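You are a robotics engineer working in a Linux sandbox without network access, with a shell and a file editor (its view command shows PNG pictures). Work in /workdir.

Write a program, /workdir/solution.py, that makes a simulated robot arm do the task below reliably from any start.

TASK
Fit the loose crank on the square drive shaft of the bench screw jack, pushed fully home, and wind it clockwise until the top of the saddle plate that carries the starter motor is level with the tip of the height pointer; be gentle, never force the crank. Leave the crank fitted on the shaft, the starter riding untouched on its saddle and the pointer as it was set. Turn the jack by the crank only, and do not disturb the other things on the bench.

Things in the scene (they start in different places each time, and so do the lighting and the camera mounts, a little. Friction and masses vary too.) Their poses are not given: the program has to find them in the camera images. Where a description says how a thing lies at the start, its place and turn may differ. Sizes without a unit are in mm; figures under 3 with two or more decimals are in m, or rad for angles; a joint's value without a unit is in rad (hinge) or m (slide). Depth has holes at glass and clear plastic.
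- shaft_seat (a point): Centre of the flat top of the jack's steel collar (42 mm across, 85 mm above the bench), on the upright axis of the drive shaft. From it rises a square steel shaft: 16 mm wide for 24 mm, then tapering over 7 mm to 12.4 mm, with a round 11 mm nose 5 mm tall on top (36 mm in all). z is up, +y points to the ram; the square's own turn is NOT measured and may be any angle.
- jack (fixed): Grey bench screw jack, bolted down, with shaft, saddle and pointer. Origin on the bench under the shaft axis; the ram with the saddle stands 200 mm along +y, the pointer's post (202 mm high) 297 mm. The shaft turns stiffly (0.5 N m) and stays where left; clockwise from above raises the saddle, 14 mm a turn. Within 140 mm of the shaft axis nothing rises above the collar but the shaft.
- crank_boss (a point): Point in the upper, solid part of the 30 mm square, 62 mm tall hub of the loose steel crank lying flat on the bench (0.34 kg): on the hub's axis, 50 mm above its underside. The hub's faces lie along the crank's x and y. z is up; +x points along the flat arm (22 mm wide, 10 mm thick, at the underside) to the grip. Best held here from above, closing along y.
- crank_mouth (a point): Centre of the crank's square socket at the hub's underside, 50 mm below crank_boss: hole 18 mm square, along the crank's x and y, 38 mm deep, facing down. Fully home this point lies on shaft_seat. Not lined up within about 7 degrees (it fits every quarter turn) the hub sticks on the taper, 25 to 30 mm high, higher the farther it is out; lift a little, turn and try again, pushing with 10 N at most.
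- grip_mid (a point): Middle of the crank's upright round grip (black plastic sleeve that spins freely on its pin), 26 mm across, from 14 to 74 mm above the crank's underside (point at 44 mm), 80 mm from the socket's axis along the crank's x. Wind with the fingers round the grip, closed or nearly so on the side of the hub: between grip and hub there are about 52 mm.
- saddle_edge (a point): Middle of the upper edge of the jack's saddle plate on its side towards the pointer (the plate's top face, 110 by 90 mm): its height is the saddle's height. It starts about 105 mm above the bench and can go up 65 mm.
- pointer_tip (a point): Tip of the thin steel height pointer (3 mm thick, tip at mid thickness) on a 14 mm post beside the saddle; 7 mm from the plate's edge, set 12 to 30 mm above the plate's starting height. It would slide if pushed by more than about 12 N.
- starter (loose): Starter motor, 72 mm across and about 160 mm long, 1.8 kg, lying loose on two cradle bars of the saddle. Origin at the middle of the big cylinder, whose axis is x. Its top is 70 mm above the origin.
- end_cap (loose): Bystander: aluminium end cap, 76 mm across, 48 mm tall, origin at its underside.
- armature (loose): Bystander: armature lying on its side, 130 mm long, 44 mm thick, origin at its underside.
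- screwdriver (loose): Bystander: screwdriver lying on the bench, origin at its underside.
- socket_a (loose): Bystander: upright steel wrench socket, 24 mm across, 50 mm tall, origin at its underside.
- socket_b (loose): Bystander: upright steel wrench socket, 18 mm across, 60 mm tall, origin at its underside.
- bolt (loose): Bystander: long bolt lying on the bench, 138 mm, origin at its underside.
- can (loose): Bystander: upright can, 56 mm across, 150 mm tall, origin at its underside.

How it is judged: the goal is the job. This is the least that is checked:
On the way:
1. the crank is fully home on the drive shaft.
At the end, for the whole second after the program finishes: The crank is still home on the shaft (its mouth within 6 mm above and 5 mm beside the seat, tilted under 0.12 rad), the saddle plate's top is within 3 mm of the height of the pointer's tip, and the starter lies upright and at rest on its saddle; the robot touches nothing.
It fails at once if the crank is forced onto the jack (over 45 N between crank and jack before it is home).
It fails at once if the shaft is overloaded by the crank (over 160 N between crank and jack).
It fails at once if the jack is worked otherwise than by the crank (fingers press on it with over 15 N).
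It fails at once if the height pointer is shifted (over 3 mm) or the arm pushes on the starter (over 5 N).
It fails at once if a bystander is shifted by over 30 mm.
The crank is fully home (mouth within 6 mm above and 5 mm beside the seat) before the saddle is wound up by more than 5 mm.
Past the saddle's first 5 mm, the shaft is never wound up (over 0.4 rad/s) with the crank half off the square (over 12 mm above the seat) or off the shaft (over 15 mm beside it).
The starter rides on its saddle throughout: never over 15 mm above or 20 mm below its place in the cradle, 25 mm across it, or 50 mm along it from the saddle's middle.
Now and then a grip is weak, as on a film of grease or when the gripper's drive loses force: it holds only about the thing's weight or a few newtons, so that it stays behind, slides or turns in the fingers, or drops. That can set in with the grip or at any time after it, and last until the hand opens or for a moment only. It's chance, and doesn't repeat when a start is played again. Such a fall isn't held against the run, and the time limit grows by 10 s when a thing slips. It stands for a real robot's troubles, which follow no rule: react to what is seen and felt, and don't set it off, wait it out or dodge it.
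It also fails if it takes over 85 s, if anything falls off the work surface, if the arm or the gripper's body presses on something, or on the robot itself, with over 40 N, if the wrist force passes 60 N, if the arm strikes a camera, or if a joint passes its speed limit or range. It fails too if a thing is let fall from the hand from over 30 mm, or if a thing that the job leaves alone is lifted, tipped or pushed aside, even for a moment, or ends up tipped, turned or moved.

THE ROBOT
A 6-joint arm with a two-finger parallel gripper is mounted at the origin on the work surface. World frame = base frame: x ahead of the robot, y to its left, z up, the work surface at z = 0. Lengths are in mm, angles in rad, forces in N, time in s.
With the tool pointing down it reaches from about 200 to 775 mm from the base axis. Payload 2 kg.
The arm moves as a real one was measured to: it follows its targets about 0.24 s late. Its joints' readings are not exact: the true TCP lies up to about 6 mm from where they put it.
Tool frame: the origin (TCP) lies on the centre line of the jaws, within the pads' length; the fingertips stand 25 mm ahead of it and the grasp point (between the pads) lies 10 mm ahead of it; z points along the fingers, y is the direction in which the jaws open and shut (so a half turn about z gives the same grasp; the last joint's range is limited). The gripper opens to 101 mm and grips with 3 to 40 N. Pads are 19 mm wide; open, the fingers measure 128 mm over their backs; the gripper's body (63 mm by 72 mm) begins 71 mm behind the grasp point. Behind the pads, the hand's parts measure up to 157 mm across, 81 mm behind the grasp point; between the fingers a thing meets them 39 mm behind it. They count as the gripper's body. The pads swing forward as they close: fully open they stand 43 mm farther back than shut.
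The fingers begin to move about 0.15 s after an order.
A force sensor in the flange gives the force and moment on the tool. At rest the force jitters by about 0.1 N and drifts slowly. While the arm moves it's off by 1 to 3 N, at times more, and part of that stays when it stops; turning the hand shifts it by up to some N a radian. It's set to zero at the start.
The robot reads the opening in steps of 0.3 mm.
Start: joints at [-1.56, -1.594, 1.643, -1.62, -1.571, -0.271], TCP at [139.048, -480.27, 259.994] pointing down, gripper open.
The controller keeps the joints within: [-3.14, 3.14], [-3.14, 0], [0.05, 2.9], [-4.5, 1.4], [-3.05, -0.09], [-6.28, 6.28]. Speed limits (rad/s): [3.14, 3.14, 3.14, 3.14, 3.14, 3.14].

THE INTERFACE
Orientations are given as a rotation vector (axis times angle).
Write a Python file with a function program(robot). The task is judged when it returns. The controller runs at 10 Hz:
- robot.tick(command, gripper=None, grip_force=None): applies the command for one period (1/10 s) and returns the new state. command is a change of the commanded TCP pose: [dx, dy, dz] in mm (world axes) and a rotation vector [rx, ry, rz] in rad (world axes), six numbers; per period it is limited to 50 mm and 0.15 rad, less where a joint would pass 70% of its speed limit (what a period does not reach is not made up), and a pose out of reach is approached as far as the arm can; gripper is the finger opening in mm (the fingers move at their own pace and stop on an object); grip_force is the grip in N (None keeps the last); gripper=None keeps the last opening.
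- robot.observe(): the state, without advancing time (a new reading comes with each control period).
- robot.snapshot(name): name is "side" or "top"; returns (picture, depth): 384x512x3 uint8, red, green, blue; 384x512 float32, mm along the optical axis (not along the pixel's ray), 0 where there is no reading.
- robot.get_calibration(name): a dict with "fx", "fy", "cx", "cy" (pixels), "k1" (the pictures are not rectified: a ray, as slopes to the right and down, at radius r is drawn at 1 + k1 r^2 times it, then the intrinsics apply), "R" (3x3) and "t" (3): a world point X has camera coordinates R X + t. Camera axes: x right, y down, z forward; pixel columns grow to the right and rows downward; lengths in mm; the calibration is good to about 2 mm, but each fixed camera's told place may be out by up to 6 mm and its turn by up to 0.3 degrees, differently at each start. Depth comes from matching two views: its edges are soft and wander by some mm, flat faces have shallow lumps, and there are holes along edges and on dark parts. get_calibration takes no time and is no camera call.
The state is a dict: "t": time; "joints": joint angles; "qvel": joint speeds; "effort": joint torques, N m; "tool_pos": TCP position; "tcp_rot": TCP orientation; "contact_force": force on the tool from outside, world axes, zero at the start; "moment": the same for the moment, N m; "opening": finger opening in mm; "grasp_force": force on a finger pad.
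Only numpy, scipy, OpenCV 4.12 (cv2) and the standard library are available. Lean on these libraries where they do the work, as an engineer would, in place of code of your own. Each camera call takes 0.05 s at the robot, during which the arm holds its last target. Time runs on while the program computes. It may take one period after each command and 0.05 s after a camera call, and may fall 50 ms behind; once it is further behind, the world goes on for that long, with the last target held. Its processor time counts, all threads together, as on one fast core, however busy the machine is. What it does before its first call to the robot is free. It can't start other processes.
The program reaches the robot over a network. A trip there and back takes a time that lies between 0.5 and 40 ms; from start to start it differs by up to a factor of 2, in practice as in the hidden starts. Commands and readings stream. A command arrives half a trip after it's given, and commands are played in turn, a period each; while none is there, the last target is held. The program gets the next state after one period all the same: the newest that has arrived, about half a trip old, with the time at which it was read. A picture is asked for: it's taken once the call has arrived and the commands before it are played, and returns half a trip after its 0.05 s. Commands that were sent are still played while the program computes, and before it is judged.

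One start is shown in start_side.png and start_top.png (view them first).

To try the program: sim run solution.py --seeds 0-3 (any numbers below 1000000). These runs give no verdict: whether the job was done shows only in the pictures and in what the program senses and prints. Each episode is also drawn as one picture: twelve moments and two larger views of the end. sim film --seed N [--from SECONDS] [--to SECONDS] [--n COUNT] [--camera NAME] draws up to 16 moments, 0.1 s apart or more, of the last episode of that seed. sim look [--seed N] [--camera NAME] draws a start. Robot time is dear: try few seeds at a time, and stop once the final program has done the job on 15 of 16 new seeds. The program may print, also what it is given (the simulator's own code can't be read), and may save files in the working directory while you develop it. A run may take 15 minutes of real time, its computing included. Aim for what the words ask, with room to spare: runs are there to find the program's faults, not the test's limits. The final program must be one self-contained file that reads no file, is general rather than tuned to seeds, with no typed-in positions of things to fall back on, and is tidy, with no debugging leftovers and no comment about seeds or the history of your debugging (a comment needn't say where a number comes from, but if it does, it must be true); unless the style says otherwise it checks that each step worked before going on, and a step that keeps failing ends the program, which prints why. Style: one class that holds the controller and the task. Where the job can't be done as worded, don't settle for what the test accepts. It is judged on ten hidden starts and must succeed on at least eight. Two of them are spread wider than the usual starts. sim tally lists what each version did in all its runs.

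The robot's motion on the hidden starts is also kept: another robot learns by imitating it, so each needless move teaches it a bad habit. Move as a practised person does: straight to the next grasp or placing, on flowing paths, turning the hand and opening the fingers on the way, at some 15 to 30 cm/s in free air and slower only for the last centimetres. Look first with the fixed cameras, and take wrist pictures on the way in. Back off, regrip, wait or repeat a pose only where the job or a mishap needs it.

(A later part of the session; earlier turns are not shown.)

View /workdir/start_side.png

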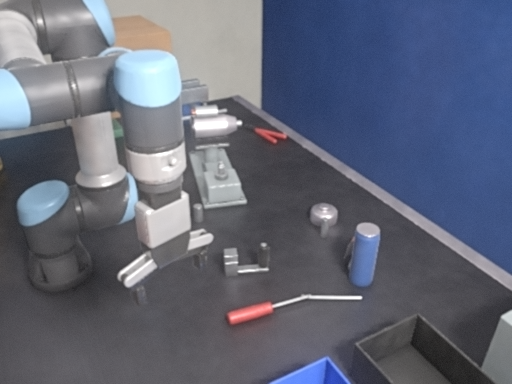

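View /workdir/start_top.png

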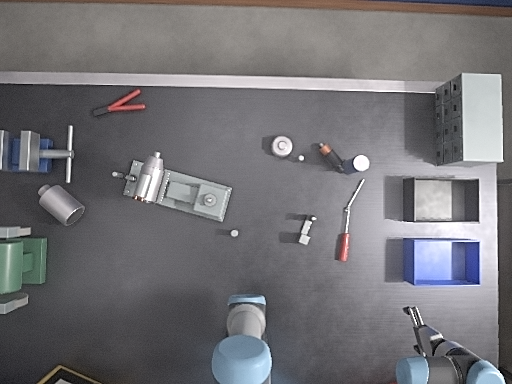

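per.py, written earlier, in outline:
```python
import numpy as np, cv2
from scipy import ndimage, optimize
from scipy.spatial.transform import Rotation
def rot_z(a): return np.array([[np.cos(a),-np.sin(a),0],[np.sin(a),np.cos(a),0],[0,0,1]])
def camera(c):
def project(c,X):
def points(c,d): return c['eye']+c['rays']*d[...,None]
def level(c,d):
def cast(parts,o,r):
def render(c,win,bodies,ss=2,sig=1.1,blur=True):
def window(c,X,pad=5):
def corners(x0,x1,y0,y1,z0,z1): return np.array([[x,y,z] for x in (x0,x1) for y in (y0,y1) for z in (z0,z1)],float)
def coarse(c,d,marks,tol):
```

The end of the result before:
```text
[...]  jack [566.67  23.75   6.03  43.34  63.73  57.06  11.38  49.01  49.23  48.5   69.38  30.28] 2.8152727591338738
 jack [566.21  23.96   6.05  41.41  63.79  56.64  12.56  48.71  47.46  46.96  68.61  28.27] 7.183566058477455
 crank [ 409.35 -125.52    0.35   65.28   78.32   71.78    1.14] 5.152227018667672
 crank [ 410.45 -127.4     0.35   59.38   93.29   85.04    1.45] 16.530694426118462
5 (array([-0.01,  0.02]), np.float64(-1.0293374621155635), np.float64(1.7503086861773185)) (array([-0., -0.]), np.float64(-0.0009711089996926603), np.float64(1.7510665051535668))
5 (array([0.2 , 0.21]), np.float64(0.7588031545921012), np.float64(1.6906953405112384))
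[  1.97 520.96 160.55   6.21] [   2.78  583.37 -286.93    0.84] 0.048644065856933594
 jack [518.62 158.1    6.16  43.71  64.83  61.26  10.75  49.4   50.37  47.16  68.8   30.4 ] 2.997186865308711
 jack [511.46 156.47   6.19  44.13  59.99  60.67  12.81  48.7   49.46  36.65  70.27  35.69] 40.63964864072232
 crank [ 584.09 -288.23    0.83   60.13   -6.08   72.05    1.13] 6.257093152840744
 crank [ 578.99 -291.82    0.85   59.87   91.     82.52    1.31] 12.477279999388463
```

```bash
cd /workdir; cat > dev.py <<'E'
import pickle, warnings
warnings.simplefilter('ignore')
np.set_printoptions(linewidth=200,precision=2,suppress=True)
from scipy.interpolate import make_interp_spline, BPoly
def wrap(a,p=2*np.pi): return (a+p/2)%p-p/2
class Dev:
    def __init__(s,r):
        s.r=r;s.cams={n:camera(r.get_calibration(n)) for n in ('top','side')};s.st=r.observe()
        M=Rotation.from_rotvec(s.st['tcp_rot']).as_matrix()
        s.cmd=np.r_[s.st['tool_pos'],np.arctan2(M[1,0],M[0,0])];s.log=[];s.pics={}
    def tick(s,p=None,g=None,f=None):
        p=s.cmd if p is None else np.array(p,float);d=p-s.cmd;s.cmd=p.copy()
        s.st=s.r.tick([*d[:3],0,0,d[3]],g,f);s.log.append((s.cmd.copy(),s.st))
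    def move(s,pts,T,g=None):
        b=BPoly(np.array([s.cmd]+pts)[:,None],[0,1]);n=int(T*10)
        for u in np.arange(1,n+1)/n: s.tick(b(u*u*(3-2*u)),g)
    def wait(s,n,g=None,f=None):
        for _ in range(n): s.tick(None,g,f)
    def snap(s,key,n,k):
        fr=[s.r.snapshot(n) for _ in range(k)]
        D=np.array([x[1] for x in fr]);D[D==0]=np.nan
        s.pics[key,n]=(np.mean([x[0] for x in fr],0).astype(np.uint8),D,s.r.observe())
        return np.nanmean(D,0).astype(float)
    def save(s,name):
        tag='%s_%.1f'%(name,s.r.get_calibration('top')['t'][0]);print(tag)
        pickle.dump(dict(log=s.log,pics=s.pics,cal={n:s.r.get_calibration(n) for n in s.cams}),open('data/%s.pkl'%tag,'wb'))
    def look(s,n=12):
        c=s.cams['top'];d=s.snap('start','top',n);level(c,d)
        j=coarse(c,d,JM,14);k=coarse(c,d,CM,6)
        win=window(c,corners(-63,63,-58,130,0,121)@rot_z(j[3]).T+[*j[1:3],0])
        L=(points(c,d)[win]-[*j[1:3],0])@rot_z(j[3]);m=(L[...,1]<135)&(L[...,1]>-85)&(abs(L[...,0])<85)
        s.j,_=gn(lambda x:(render(c,win,[(JACK,np.r_[x[:2],0],rot_z(x[2]))])-d[win])[m],j[1:],np.array([1,1,.01]))
        win=window(c,corners(-15,93,-15,15,0,78)@rot_z(k[3]).T+[*k[1:3],0]);m=np.isfinite(d[win])
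        s.k,_=gn(lambda x:(render(c,win,[(CRANK,np.r_[x[:2],0],rot_z(x[2]))])-d[win])[m],k[1:],np.array([1,1,.01]))
        s.d=d;print(s.j,s.k,s.r.observe()['t'])
    def pr(s): print('%.1f'%s.st['t'],s.cmd,s.st['tool_pos'],s.st['contact_force'],s.st['moment']*1000,'%.1f %.1f'%(s.st['opening'],s.st['grasp_force']))
E
cat > e1.py <<'E'
def program(r):
    s=Dev(r)
    try:
        s.look();s.snap('start','side',2)
        k,j=s.k,s.j;a=s.cmd[3]+wrap(k[2]-s.cmd[3],np.pi)
        s.move([[*k[:2],260,a],[*k[:2],200,a],[*k[:2],56,a]],2.8,62);s.wait(2);s.pr()
        for i in range(8): s.tick(None,0,40);s.pr()
        s.snap('grasp','top',3);s.snap('grasp','side',3)
        a2=a-wrap(k[2]+.4)
        s.move([[*k[:2],230,a],[*k[:2],230,a],[*j[:2],230,a2],[*j[:2],56+121+12,a2]],2.6);s.wait(4);s.pr()
        s.snap('hover','top',3);s.snap('hover','side',3)
        f0=s.st['contact_force']
        for i in range(100):
            s.tick(s.cmd-[0,0,.4,0]);
            if i>15:s.pr()
            if np.linalg.norm(s.st['contact_force']-f0)>3: break
        for i in range(8): s.tick();s.pr()
        s.snap('touch','side',3)
        for i in range(12): s.tick(s.cmd+[0,0,.3,0]);s.pr()
    finally: s.save('e1')
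E
cat per.py dev.py e1.py > run.py; sim run run.py --seeds 0-1
```

```text
seed 0: ran (22.14 s, 0.18 s of it while the program computed)
  peaks (forces smoothed over 0.04 s; joint_speed as a share of its limit): {'wrist_N': 9.9, 'joint_speed': 0.19}
  printed:
    [504.36 -60.72   5.98] [ 428.76 -282.06    5.58] 1.1
    4.2 [ 428.76 -282.06   56.     -0.71] [ 428.74 -282.07   58.97] [-3.14 -0.73  0.25] [-11.63 114.12  16.96] 62.0 0.0
    4.3 [ 428.76 -282.06   56.     -0.71] [ 428.74 -282.05   57.33] [-3.98 -0.71 -1.03] [-23.29 149.99  18.27] 62.0 0.0
    4.5 [ 428.76 -282.06   56.     -0.71] [ 428.75 -282.05   56.59] [-3.7  -0.17 -0.98] [-34.9  127.79  17.43] 60.1 0.0
    4.5 [ 428.76 -282.06   56.     -0.71] [ 428.75 -282.05   56.25] [-3.63 -0.17 -0.25] [-31.76 123.93  13.06] 47.5 0.0
    4.7 [ 428.76 -282.06   56.     -0.71] [ 428.67 -282.4    56.27] [-5.68 -2.24  1.61] [-659.74  673.23   23.41] 34.9 1.1
    4.8 [ 428.76 -282.06   56.     -0.71] [ 428.56 -282.65   56.49] [-8.85 -1.44  8.44] [-473.32 1792.53   -2.63] 31.0 34.1
    4.8 [ 428.76 -282.06   56.     -0.71] [ 428.55 -282.66   56.49] [-8.88 -1.37  8.25] [-442.95 1802.49    7.71] 31.0 34.1
    5.0 [ 428.76 -282.06   56.     -0.71] [ 428.55 -282.66   56.48] [-8.89 -0.97  8.4 ] [-422.78 1825.74    2.17] 31.0 34.2
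    5.0 [ 428.76 -282.06   56.     -0.71] [ 428.55 -282.66   56.48] [-9.19 -1.11  8.57] [-423.28 1833.65   -1.96] 31.0 34.2
    8.5 [504.36 -60.72 189.    -0.4 ] [504.12 -60.76 188.94] [-5.6  -1.35 -3.27] [-26.68 248.1   24.65] 29.7 36.4
    10.7 [504.36 -60.72 182.2   -0.4 ] [504.17 -60.64 182.91] [-4.9  -1.22 -2.83] [-20.55 234.77  22.09] 29.7 36.4
    10.8 [504.36 -60.72 181.8   -0.4 ] [504.17 -60.64 182.51] [-5.67 -1.43 -2.85] [-15.97 259.    29.84] 29.7 36.4
    10.9 [504.36 -60.72 181.4   -0.4 ] [504.17 -60.64 182.11] [-5.53 -1.01 -2.52] [-11.4  247.04  31.48] 29.7 36.4
    11.0 [504.36 -60.72 181.    -0.4 ] [504.17 -60.64 181.71] [-5.09 -1.1  -3.33] [-16.47 245.02  35.5 ] 29.7 36.4
    11.1 [504.36 -60.72 180.6   -0.4 ] [504.17 -60.64 181.31] [-5.41 -1.42 -3.82] [-17.33 258.85  33.08] 29.7 36.4
    11.2 [504.36 -60.72 180.2   -0.4 ] [504.17 -60.64 180.91] [-5.66 -1.19 -3.91] [-36.41 262.94  48.37] 29.7 36.4
    11.3 [504.36 -60.72 179.8   -0.4 ] [504.17 -60.64 180.51] [-5.94 -1.46 -3.82] [-34.03 272.77  29.81] 29.7 36.4
    11.4 [504.36 -60.72 179.4   -0.4 ] [504.17 -60.64 180.11] [-6.16 -1.33 -3.65] [-15.84 274.34  39.3 ] 29.7 36.4
    11.5 [504.36 -60.72 179.    -0.4 ] [504.17 -60.64 179.71] [-5.78 -1.13 -4.09] [-29.33 271.57  29.87] 29.7 36.4
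    11.6 [504.36 -60.72 178.6   -0.4 ] [504.16 -60.64 179.31] [-5.5  -1.03 -3.74] [-24.11 250.43  26.61] 29.7 36.4
    11.7 [504.36 -60.72 178.2   -0.4 ] [504.16 -60.64 178.91] [-5.39 -1.18 -3.07] [-14.1  252.52  33.18] 29.7 36.4
    11.8 [504.36 -60.72 177.8   -0.4 ] [504.16 -60.64 178.5 ] [-4.88 -1.36 -3.39] [-28.11 242.55  43.32] 29.7 36.4
    11.9 [504.36 -60.72 177.4   -0.4 ] [504.16 -60.64 178.11] [-5.21 -1.42 -3.68] [-27.08 241.4   22.18] 29.7 36.4
    12.0 [504.36 -60.72 177.    -0.4 ] [504.16 -60.64 177.71] [-4.72 -1.27 -3.5 ] [-21.88 238.7   33.13] 29.7 36.4
    12.1 [504.36 -60.72 176.6   -0.4 ] [504.16 -60.64 177.31] [-5.01 -1.29 -3.51] [-28.3  237.13  30.97] 29.7 36.4
    12.2 [504.36 -60.72 176.2   -0.4 ] [504.16 -60.64 176.91] [-5.07 -1.13 -3.64] [-24.15 241.23  31.5 ] 29.7 36.4
    12.3 [504.36 -60.72 175.8   -0.4 ] [504.16 -60.64 176.51] [-5.46 -0.99 -3.61] [-22.48 247.56  42.82] 29.7 36.4
    12.4 [504.36 -60.72 175.4   -0.4 ] [504.17 -60.64 176.11] [-5.78 -0.67 -3.12] [-12.67 254.69  28.08] 29.7 36.4
    12.5 [504.36 -60.72 175.    -0.4 ] [504.17 -60.64 175.72] [-5.23 -0.81 -3.07] [-16.36 237.86  31.75] 29.7 36.4
    12.6 [504.36 -60.72 174.6   -0.4 ] [504.16 -60.64 175.31] [-4.98 -0.75 -3.33] [ -6.16 238.67  31.56] 29.7 36.4
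    12.7 [504.36 -60.72 174.2   -0.4 ] [504.16 -60.64 174.91] [-5.25 -1.09 -3.48] [ -6.16 248.83  38.35] 29.7 36.4
    12.8 [504.36 -60.72 173.8   -0.4 ] [504.16 -60.64 174.51] [-5.16 -0.65 -3.12] [  0.12 245.43  37.13] 29.7 36.4
    12.9 [504.36 -60.72 173.4   -0.4 ] [504.16 -60.64 174.11] [-5.13 -0.89 -3.09] [-15.4  241.55  31.3 ] 29.7 36.4
    13.0 [504.36 -60.72 173.    -0.4 ] [504.16 -60.65 173.71] [-5.05 -1.44 -3.01] [-35.27 232.64  24.3 ] 29.7 36.4
    13.1 [504.36 -60.72 172.6   -0.4 ] [504.16 -60.64 173.31] [-4.64 -1.12 -2.76] [-14.18 223.39  24.85] 29.7 36.4
    13.2 [504.36 -60.72 172.2   -0.4 ] [504.16 -60.64 172.92] [-5.18 -1.   -3.02] [-12.51 244.76  34.68] 29.7 36.4
    13.3 [504.36 -60.72 171.8   -0.4 ] [504.16 -60.65 172.51] [-5.44 -1.79 -3.41] [-50.4  240.73  31.18] 29.7 36.4
    13.4 [504.36 -60.72 171.4   -0.4 ] [504.16 -60.64 172.11] [-5.55 -1.39 -3.41] [-28.23 260.34  32.51] 29.7 36.4
    13.5 [504.36 -60.72 171.    -0.4 ] [504.16 -60.64 171.71] [-6.28 -0.88 -3.23] [-12.11 264.09  33.62] 29.7 36.4
    13.6 [504.36 -60.72 170.6   -0.4 ] [504.16 -60.64 171.31] [-5.71 -1.13 -3.17] [-23.77 261.39  35.94] 29.7 36.4
    13.7 [504.36 -60.72 170.2   -0.4 ] [504.16 -60.64 170.91] [-5.41 -1.28 -3.29] [-37.41 256.77  34.66] 29.7 36.4
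    13.8 [504.36 -60.72 169.8   -0.4 ] [504.16 -60.64 170.52] [-5.26 -1.14 -3.24] [-16.91 241.15  28.55] 29.7 36.4
    13.9 [504.36 -60.72 169.4   -0.4 ] [504.16 -60.64 170.11] [-5.49 -1.06 -3.35] [  5.37 251.19  25.38] 29.7 36.4
    14.0 [504.36 -60.72 169.    -0.4 ] [504.16 -60.64 169.71] [-5.92 -0.94 -2.68] [-17.9  262.01  34.26] 29.7 36.4
    14.1 [504.36 -60.72 168.6   -0.4 ] [504.16 -60.64 169.31] [-5.76 -0.78 -2.86] [-10.12 264.65  40.78] 29.7 36.4
    14.2 [504.36 -60.72 168.2   -0.4 ] [504.16 -60.64 168.91] [-5.57 -0.96 -2.95] [-14.33 246.39  32.7 ] 29.7 36.4
    14.3 [504.36 -60.72 167.8   -0.4 ] [504.16 -60.64 168.51] [-5.78 -1.   -3.17] [-10.09 257.85  30.81] 29.7 36.4
    14.4 [504.36 -60.72 167.4   -0.4 ] [504.16 -60.64 168.11] [-5.63 -1.42 -3.28] [-15.12 254.19  30.36] 29.7 36.4
    14.5 [504.36 -60.72 167.    -0.4 ] [504.15 -60.64 167.71] [-5.59 -1.32 -3.06] [-17.34 270.69  35.01] 29.7 36.4
    14.6 [504.36 -60.72 166.6   -0.4 ] [504.15 -60.63 167.31] [-5.59 -1.17 -3.52] [ -4.67 310.19  36.48] 29.7 36.4
    14.7 [504.36 -60.72 166.2   -0.4 ] [504.14 -60.63 166.91] [-5.86 -0.97 -3.39] [ 28.7  372.89  28.71] 29.7 36.4
    14.8 [504.36 -60.72 165.8   -0.4 ] [504.13 -60.62 166.51] [-5.88 -0.95 -2.92] [ 59.   408.91  34.39] 29.7 36.4
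    14.9 [504.36 -60.72 165.4   -0.4 ] [504.12 -60.61 166.11] [-6.01 -1.36 -3.07] [ 63.88 466.87  37.3 ] 29.7 36.5
    15.0 [504.36 -60.72 165.    -0.4 ] [504.11 -60.61 165.72] [-6.35 -0.8  -2.87] [ 97.7  540.13  35.09] 29.7 36.5
    15.1 [504.36 -60.72 164.6   -0.4 ] [504.09 -60.6  165.31] [-6.57 -0.66 -2.13] [104.34 573.3   32.49] 29.7 36.5
    15.2 [504.36 -60.72 164.2   -0.4 ] [504.06 -60.58 164.88] [-6.86 -0.71 -2.52] [140.43 651.    27.22] 29.7 36.4
    15.3 [504.36 -60.72 163.8   -0.4 ] [504.05 -60.6  164.48] [-6.34 -1.05 -2.63] [ 97.56 605.83  20.61] 29.7 35.9
    15.4 [504.36 -60.72 163.4   -0.4 ] [504.06 -60.59 164.08] [-6.76 -1.41 -2.85] [122.01 638.09  36.54] 29.7 35.9
    15.5 [504.36 -60.72 163.    -0.4 ] [504.05 -60.58 163.68] [-7.15 -0.93 -2.56] [135.16 665.78  38.82] 29.7 35.9
    15.6 [504.36 -60.72 162.6   -0.4 ] [504.05 -60.58 163.27] [-6.49 -1.38 -2.87] [139.32 668.26  34.72] 29.7 35.9
    15.7 [504.36 -60.72 162.2   -0.4 ] [504.04 -60.57 162.87] [-5.71 -0.76 -2.89] [150.04 671.36  32.11] 29.7 35.9
    15.8 [504.36 -60.72 161.8   -0.4 ] [504.04 -60.57 162.48] [-5.93 -0.43 -2.85] [175.48 683.29  30.58] 29.7 35.9
    15.9 [504.36 -60.72 161.4   -0.4 ] [504.04 -60.57 162.08] [-6.44 -0.45 -2.8 ] [178.6  706.01  44.99] 29.7 35.9
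    16.0 [504.36 -60.72 161.    -0.4 ] [504.04 -60.57 161.68] [-6.57  0.05 -2.76] [197.9  728.79  42.5 ] 29.7 35.9
    16.1 [504.36 -60.72 160.6   -0.4 ] [504.04 -60.58 161.28] [-6.35 -0.5  -2.74] [166.17 676.31  52.6 ] 29.4 36.2
    16.2 [504.36 -60.72 160.2   -0.4 ] [504.04 -60.58 160.87] [-6.66 -0.6  -2.64] [166.66 689.8   42.38] 29.4 36.2
    16.3 [504.36 -60.72 159.8   -0.4 ] [504.04 -60.57 160.48] [-6.96 -0.41 -2.57] [180.16 717.27  44.69] 29.4 36.2
    16.4 [504.36 -60.72 159.4   -0.4 ] [504.04 -60.57 160.08] [-7.29 -0.68 -2.26] [190.08 727.79  41.25] 29.4 36.2
    16.5 [504.36 -60.72 159.    -0.4 ] [504.03 -60.57 159.68] [-6.5  -0.55 -2.62] [208.31 741.84  36.07] 29.4 36.2
    16.6 [504.36 -60.72 158.6   -0.4 ] [504.03 -60.56 159.27] [-6.65 -0.38 -2.53] [198.82 745.45  49.58] 29.4 36.2
    16.7 [504.36 -60.72 158.2   -0.4 ] [504.03 -60.56 158.87] [-7.17 -0.17 -2.72] [209.47 758.68  38.35] 29.4 36.2
    16.8 [504.36 -60.72 157.8   -0.4 ] [504.03 -60.56 158.48] [-6.99 -0.39 -2.8 ] [206.25 789.69  45.05] 29.4 36.2
    16.9 [504.36 -60.72 157.4   -0.4 ] [504.02 -60.56 158.08] [-6.33 -0.65 -2.36] [209.47 778.38  33.91] 29.4 36.2
    17.0 [504.36 -60.72 157.    -0.4 ] [504.02 -60.56 157.68] [-6.46 -0.73 -2.28] [193.84 794.92  36.91] 29.4 36.2
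    17.1 [504.36 -60.72 156.6   -0.4 ] [504.01 -60.56 157.28] [-6.69 -0.64 -1.6 ] [212.19 818.16  43.92] 29.4 36.2
    17.2 [504.36 -60.72 156.2   -0.4 ] [504.01 -60.56 156.88] [-7.11 -0.54 -2.23] [202.39 832.27  39.67] 29.4 36.2
    17.3 [504.36 -60.72 155.8   -0.4 ] [504.   -60.56 156.47] [-6.94 -0.6  -2.19] [186.9  859.    41.68] 29.4 36.2
    17.4 [504.36 -60.72 155.4   -0.4 ] [504.   -60.57 156.08] [-6.85 -1.23 -2.3 ] [161.46 879.44  53.99] 29.4 36.2
    17.5 [504.36 -60.72 155.    -0.4 ] [504.   -60.57 155.68] [-7.31 -1.42 -2.65] [139.86 913.68  49.91] 29.4 36.2
    17.6 [504.36 -60.72 154.6   -0.4 ] [503.99 -60.58 155.28] [-7.62 -1.31 -2.73] [122.67 957.22  44.29] 29.4 36.2
    17.7 [504.36 -60.72 154.2   -0.4 ] [503.99 -60.59 154.89] [-8.18 -1.09 -2.62] [105.06 978.72  48.85] 29.4 36.2
    17.8 [504.36 -60.72 153.8   -0.4 ] [503.98 -60.6  154.48] [-7.98 -0.82 -2.16] [124.54 996.33  45.74] 29.4 36.2
    17.9 [504.36 -60.72 153.4   -0.4 ] [503.98 -60.6  154.09] [-7.84 -0.58 -2.31] [ 113.87 1017.56   42.38] 29.4 36.3
    18.0 [504.36 -60.72 153.    -0.4 ] [503.97 -60.61 153.7 ] [-7.87 -0.77 -1.77] [  83.85 1035.49   53.26] 29.4 36.3
    18.1 [504.36 -60.72 152.6   -0.4 ] [503.97 -60.62 153.3 ] [-7.22 -0.67 -1.59] [  83.28 1045.07   39.15] 29.4 36.3
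    18.2 [504.36 -60.72 152.2   -0.4 ] [503.97 -60.63 152.9 ] [-7.53 -1.08 -1.92] [  52.85 1085.38   49.79] 29.4 36.3
    18.3 [504.36 -60.72 151.8   -0.4 ] [503.96 -60.64 152.51] [-7.33 -1.19 -1.82] [  18.2  1110.63   45.84] 29.4 36.3
    18.4 [504.36 -60.72 151.4   -0.4 ] [503.96 -60.65 152.11] [-7.42 -1.17 -1.16] [  -4.09 1141.71   47.44] 29.4 36.3
    18.5 [504.36 -60.72 151.    -0.4 ] [503.95 -60.66 151.71] [-7.74 -1.77 -1.28] [ -17.47 1168.48   49.6 ] 29.4 36.4
    18.6 [504.36 -60.72 150.6   -0.4 ] [503.95 -60.66 151.32] [-7.83 -1.53 -0.73] [ -43.03 1181.63   42.47] 29.4 36.4
    18.7 [504.36 -60.72 150.6   -0.4 ] [503.94 -60.67 150.92] [-8.37 -1.13 -0.98] [ -43.51 1250.23   57.9 ] 29.4 36.4
    18.8 [504.36 -60.72 150.6   -0.4 ] [503.93 -60.68 150.61] [-8.29 -1.11 -1.01] [ -69.15 1260.89   53.86] 29.4 36.4
    18.9 [504.36 -60.72 150.6   -0.4 ] [503.93 -60.69 150.45] [-7.97 -1.48 -1.  ] [ -94.83 1272.27   50.29] 29.4 36.4
    19.0 [504.36 -60.72 150.6   -0.4 ] [503.93 -60.69 150.37] [-8.   -1.69 -1.17] [ -83.97 1277.14   53.2 ] 29.4 36.4
    19.1 [504.36 -60.72 150.6   -0.4 ] [503.93 -60.69 150.34] [-8.14 -1.64 -0.93] [ -82.92 1282.85   54.37] 29.4 36.5
    19.2 [504.36 -60.72 150.6   -0.4 ] [503.93 -60.69 150.33] [-8.18 -1.75 -0.8 ] [ -83.08 1281.     52.87] 29.4 36.5
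    19.3 [504.36 -60.72 150.6   -0.4 ] [503.94 -60.69 150.32] [-8.26 -1.55 -0.86] [ -76.61 1285.94   47.36] 29.4 36.5
    19.4 [504.36 -60.72 150.6   -0.4 ] [503.93 -60.69 150.32] [-8.2  -1.38 -0.85] [ -80.17 1292.47   48.47] 29.4 36.5
    19.7 [504.36 -60.72 150.9   -0.4 ] [503.93 -60.69 150.32] [-8.16 -1.54 -0.75] [ -84.16 1285.98   62.35] 29.4 36.5
    19.8 [504.36 -60.72 151.2   -0.4 ] [503.92 -60.69 150.36] [-8.02 -1.78 -1.71] [-104.8  1221.04   43.55] 29.4 36.4
    19.9 [504.36 -60.72 151.5   -0.4 ] [503.87 -60.66 150.44] [-7.66 -1.8  -3.45] [-135.31 1135.39   57.12] 29.4 36.2
    20.0 [504.36 -60.72 151.8   -0.4 ] [503.79 -60.64 150.55] [-7.61 -1.51 -5.32] [-158.1  1063.04   53.82] 29.4 36.2
    20.1 [504.36 -60.72 152.1   -0.4 ] [503.79 -60.63 150.79] [-7.64 -1.33 -4.78] [-145.42 1026.87   52.45] 29.4 36.2
    20.2 [504.36 -60.72 152.4   -0.4 ] [503.79 -60.62 151.07] [-7.74 -1.44 -4.79] [-123.37 1039.91   44.97] 29.4 36.2
    20.3 [504.36 -60.72 152.7   -0.4 ] [503.79 -60.62 151.36] [-7.39 -1.48 -4.84] [-107.23 1032.84   44.43] 29.4 36.2
    20.4 [504.36 -60.72 153.    -0.4 ] [503.79 -60.6  151.66] [-7.41 -1.58 -4.97] [ -81.28 1034.4    45.1 ] 29.4 36.2
    20.5 [504.36 -60.72 153.3   -0.4 ] [503.8  -60.6  151.96] [-7.32 -1.57 -5.03] [ -73.67 1006.19   41.79] 29.4 36.2
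    20.6 [504.36 -60.72 153.6   -0.4 ] [503.81 -60.59 152.27] [-6.84 -1.25 -5.22] [-43.24 981.57  41.92] 29.4 36.2
    20.7 [504.36 -60.72 153.9   -0.4 ] [503.82 -60.59 152.57] [-6.93 -1.19 -5.2 ] [-22.92 969.8   50.63] 29.4 36.2
    20.8 [504.36 -60.72 154.2   -0.4 ] [503.83 -60.59 152.88] [-7.22 -1.12 -4.77] [  1.18 966.46  55.81] 29.4 36.2
    e1_-8.2
seed 1: ran (16.92 s, 0.18 s of it while the program computed)
  peaks (forces smoothed over 0.04 s; joint_speed as a share of its limit): {'wrist_N': 6.79, 'joint_speed': 0.64}
  printed:
    [474.42 190.09   0.27] [ 581.11 -182.91    0.53] 1.0917
    4.2 [ 581.11 -182.91   56.     -2.61] [ 581.07 -182.92   58.95] [-4.86  0.37 -0.37] [-12.88  27.12 -27.17] 62.0 0.0
    4.3 [ 581.11 -182.91   56.     -2.61] [ 581.08 -182.9    57.32] [-5.38  0.55 -0.06] [ -6.11  22.71 -36.46] 62.0 0.0
    4.4 [ 581.11 -182.91   56.     -2.61] [ 581.1  -182.91   56.59] [-5.31  0.16 -0.32] [-18.63  12.57 -15.32] 60.1 0.0
    4.5 [ 581.11 -182.91   56.     -2.61] [ 581.1  -182.91   56.26] [-5.27  0.17 -0.57] [-10.89  15.66 -19.09] 47.5 0.0
    4.6 [ 581.11 -182.91   56.     -2.61] [ 581.24 -183.11   56.25] [-3.55 -2.38  1.74] [-750.45 -397.27  -20.58] 34.9 1.1
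    4.7 [ 581.11 -182.91   56.     -2.61] [ 581.44 -183.4    56.55] [-4.42 -1.87  3.8 ] [-751.7  -168.69  -85.36] 29.4 36.2
    4.8 [ 581.11 -182.91   56.     -2.61] [ 581.44 -183.41   56.55] [-4.65 -1.77  3.9 ] [-723.05 -147.7   -76.1 ] 29.4 36.2
    4.9 [ 581.11 -182.91   56.     -2.61] [ 581.44 -183.4    56.55] [-4.4  -1.5   4.09] [-719.97 -130.8   -67.87] 29.4 36.2
    5.0 [ 581.11 -182.91   56.     -2.61] [ 581.45 -183.4    56.55] [-4.81 -1.61  4.32] [-713.69 -133.97  -78.31] 29.4 36.2
    8.5 [474.42 190.09 189.    -3.54] [474.26 189.89 188.93] [-6.37  3.63 -3.07] [ 39.82 128.34  27.05] 29.4 36.1
    10.7 [474.42 190.09 182.2   -3.54] [474.21 190.08 182.91] [-6.23  3.85 -2.99] [ 39.87 106.3    9.35] 29.4 36.1
    10.8 [474.42 190.09 181.8   -3.54] [474.21 190.08 182.5 ] [-6.39  3.67 -3.46] [ 35.92 107.21  19.64] 29.4 36.1
    10.9 [474.42 190.09 181.4   -3.54] [474.21 190.08 182.11] [-5.89  4.07 -2.89] [ 31.25 110.78  11.39] 29.4 36.1
    11.0 [474.42 190.09 181.    -3.54] [474.21 190.08 181.71] [-5.93  4.05 -2.94] [ 40.67 114.75  14.21] 29.4 36.1
    11.1 [474.42 190.09 180.6   -3.54] [474.21 190.07 181.3 ] [-6.18  4.03 -3.22] [ 36.53 107.86  13.16] 29.4 36.1
    11.2 [474.42 190.09 180.2   -3.54] [474.21 190.07 180.9 ] [-5.96  3.82 -3.69] [39.4  93.97 29.59] 29.4 36.1
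    11.3 [474.42 190.09 179.8   -3.54] [474.21 190.08 180.51] [-6.12  3.61 -3.2 ] [ 21.46 106.47  22.32] 29.4 36.1
    11.4 [474.42 190.09 179.4   -3.54] [474.21 190.07 180.11] [-5.97  3.64 -3.24] [ 33.16 109.96  10.6 ] 29.4 36.1
    11.5 [474.42 190.09 179.    -3.54] [474.2  190.08 179.71] [-6.14  3.49 -3.05] [ 30.77 116.49  10.29] 29.4 36.1
    11.6 [474.42 190.09 178.6   -3.54] [474.21 190.08 179.31] [-6.07  3.51 -3.13] [ 38.59 106.44  10.47] 29.4 36.1
    11.7 [474.42 190.09 178.2   -3.54] [474.21 190.08 178.91] [-6.2   3.22 -3.19] [ 37.05 102.64  19.32] 29.4 36.1
    11.8 [474.42 190.09 177.8   -3.54] [474.21 190.08 178.5 ] [-6.05  3.6  -3.51] [ 39.36 103.29  18.42] 29.4 36.1
    11.9 [474.42 190.09 177.4   -3.54] [474.21 190.08 178.11] [-6.59  3.26 -3.2 ] [ 40.06 101.78  23.76] 29.4 36.1
    12.0 [474.42 190.09 177.    -3.54] [474.21 190.07 177.71] [-6.18  3.23 -3.07] [ 30.06 104.99  25.82] 29.4 36.1
    12.1 [474.42 190.09 176.6   -3.54] [474.21 190.07 177.31] [-6.28  3.32 -2.97] [ 35.05 114.35  29.52] 29.4 36.1
    12.2 [474.42 190.09 176.2   -3.54] [474.21 190.08 176.91] [-6.06  3.4  -3.23] [ 40.86 113.85  31.64] 29.4 36.1
    12.3 [474.42 190.09 175.8   -3.54] [474.21 190.08 176.51] [-6.46  3.83 -2.97] [ 38.79 109.32  27.77] 29.4 36.1
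    12.4 [474.42 190.09 175.4   -3.54] [474.2  190.08 176.11] [-6.36  3.54 -2.97] [ 42.53 120.25  23.77] 29.4 36.1
    12.5 [474.42 190.09 175.    -3.54] [474.2  190.07 175.71] [-6.75  3.5  -2.49] [ 47.55 125.85  30.63] 29.4 36.1
    12.6 [474.42 190.09 174.6   -3.54] [474.2  190.08 175.3 ] [-6.35  3.64 -2.5 ] [ 33.8  116.92  19.73] 29.4 36.1
    12.7 [474.42 190.09 174.2   -3.54] [474.21 190.07 174.91] [-6.94  4.02 -2.25] [ 48.14 126.8   27.33] 29.4 36.1
    12.8 [474.42 190.09 173.8   -3.54] [474.2  190.07 174.51] [-7.17  4.08 -2.21] [ 53.58 124.7   25.29] 29.4 36.1
    12.9 [474.42 190.09 173.4   -3.54] [474.2  190.08 174.11] [-6.84  4.   -2.77] [ 52.35 115.43  17.63] 29.4 36.1
    13.0 [474.42 190.09 173.    -3.54] [474.2  190.08 173.71] [-6.34  4.01 -2.73] [ 37.98 114.27  10.17] 29.4 36.1
    13.1 [474.42 190.09 172.6   -3.54] [474.21 190.07 173.31] [-6.64  3.67 -2.82] [ 40.77 121.27  16.81] 29.4 36.1
    13.2 [474.42 190.09 172.2   -3.54] [474.2  190.08 172.91] [-6.9   3.51 -2.88] [ 34.54 113.48  34.41] 29.4 36.1
    13.3 [474.42 190.09 171.8   -3.54] [474.22 190.08 172.53] [-6.79  4.02 -1.61] [ 23.66 217.79   7.78] 29.4 36.2
    13.4 [474.42 190.09 171.4   -3.54] [474.28 190.09 172.3 ] [-7.5   3.63  1.46] [-16.46 515.06   7.51] 29.4 36.6
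    13.5 [474.42 190.09 171.4   -3.54] [474.33 190.1  172.07] [-8.16  3.7   4.14] [-45.61 782.07  13.81] 29.4 37.0
    13.6 [474.42 190.09 171.4   -3.54] [474.37 190.11 171.91] [-8.68  3.71  5.7 ] [-101.48  931.17   -7.54] 29.4 37.2
    13.7 [474.42 190.09 171.4   -3.54] [474.39 190.11 171.82] [-8.92  3.65  6.22] [-111.45 1015.7    -7.01] 29.4 37.3
    13.8 [474.42 190.09 171.4   -3.54] [474.4  190.12 171.77] [-9.15  3.73  6.54] [-116.45 1033.65    1.36] 29.4 37.4
    13.9 [474.42 190.09 171.4   -3.54] [474.41 190.12 171.75] [-9.    3.94  6.25] [-122.56 1038.4    -3.86] 29.4 37.4
    14.0 [474.42 190.09 171.4   -3.54] [474.41 190.12 171.74] [-9.22  3.78  6.36] [-122.77 1046.02    4.76] 29.4 37.4
    14.1 [474.42 190.09 171.4   -3.54] [474.41 190.12 171.74] [-8.96  3.85  6.23] [-120.45 1047.37   -2.19] 29.4 37.4
    14.2 [474.42 190.09 171.4   -3.54] [474.41 190.12 171.74] [-9.07  3.86  6.54] [-120.03 1043.2   -10.37] 29.4 37.4
    14.5 [474.42 190.09 171.7   -3.54] [474.41 190.12 171.74] [-9.01  3.76  6.71] [-115.08 1063.87   -7.61] 29.4 37.4
    14.6 [474.42 190.09 172.    -3.54] [474.4  190.12 171.78] [-8.7   3.99  5.54] [-89.45 959.48  -3.81] 29.4 37.4
    14.7 [474.42 190.09 172.3   -3.54] [474.38 190.12 171.89] [-8.37  3.78  4.14] [-77.19 839.56   2.  ] 29.4 37.2
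    14.8 [474.42 190.09 172.6   -3.54] [474.34 190.12 172.03] [-7.81  3.69  2.82] [-43.39 690.46   1.98] 29.4 37.0
    14.9 [474.42 190.09 172.9   -3.54] [474.31 190.1  172.2 ] [-7.49  4.05  0.91] [-32.66 543.72   6.55] 29.4 36.8
    15.0 [474.42 190.09 173.2   -3.54] [474.27 190.09 172.37] [-7.21  4.06 -0.44] [ -4.16 399.79  10.  ] 29.4 36.5
    15.1 [474.42 190.09 173.5   -3.54] [474.21 190.09 172.55] [-6.84  3.56 -2.05] [  7.84 249.34  19.29] 29.4 36.3
    15.2 [474.42 190.09 173.8   -3.54] [474.2  190.08 172.75] [-6.61  3.55 -3.36] [ 35.68 107.1   25.32] 29.4 36.1
    15.3 [474.42 190.09 174.1   -3.54] [474.2  190.07 173.04] [-6.59  3.85 -3.54] [ 35.85 114.64  20.27] 29.4 36.1
    15.4 [474.42 190.09 174.4   -3.54] [474.2  190.08 173.33] [-6.41  3.59 -3.4 ] [ 28.13 106.13  18.92] 29.4 36.1
    15.5 [474.42 190.09 174.7   -3.54] [474.2  190.07 173.63] [-6.29  3.47 -3.41] [ 40.76 108.77  25.91] 29.4 36.1
    15.6 [474.42 190.09 175.    -3.54] [474.21 190.07 173.93] [-6.59  3.48 -3.82] [29.73 99.02 24.01] 29.4 36.1
    e1_12.0
seed 0 drawn, picture: /workdir/pics/film_10_0.png
seed 1 drawn, picture: /workdir/pics/film_10_1.png
2 run
```

View /workdir/pics/film_10_0.png

```bash
cd /workdir; cat > a6.py <<'E'
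from per import *
import pickle
rows=[]
for t in ('-8.2','12.0'):
    d=pickle.load(open(f'data/e1_{t}.pkl','rb'));row=[]
    for key in (('grasp','top'),('hover','top'),('grasp','side'),('hover','side'),('touch','side')):
        I,D,st=d['pics'][key];c=camera(d['cal'][key[1]])
        u,v=project(c,st['tool_pos']+[0,0,200 if key[1]=='top' else -30]).astype(int);h=80 if key[1]=='top' else 50
        s=np.s_[v-h:v+h,u-h:u+h]
        z=points(c,np.nanmean(D,0))[...,2];zm=700 if key[1]=='top' else 250
        Z=cv2.applyColorMap(np.clip(np.nan_to_num(z)/zm*255,0,255).astype(np.uint8),cv2.COLORMAP_TURBO)
        row.append(np.vstack([cv2.resize(x[s],(400,400),interpolation=cv2.INTER_CUBIC) for x in (I[...,::-1],Z)]))
    rows.append(np.hstack(row))
cv2.imwrite('pics/a.png',np.vstack(rows))
E
python3 -W ignore a6.py
```

View /workdir/pics/a.png

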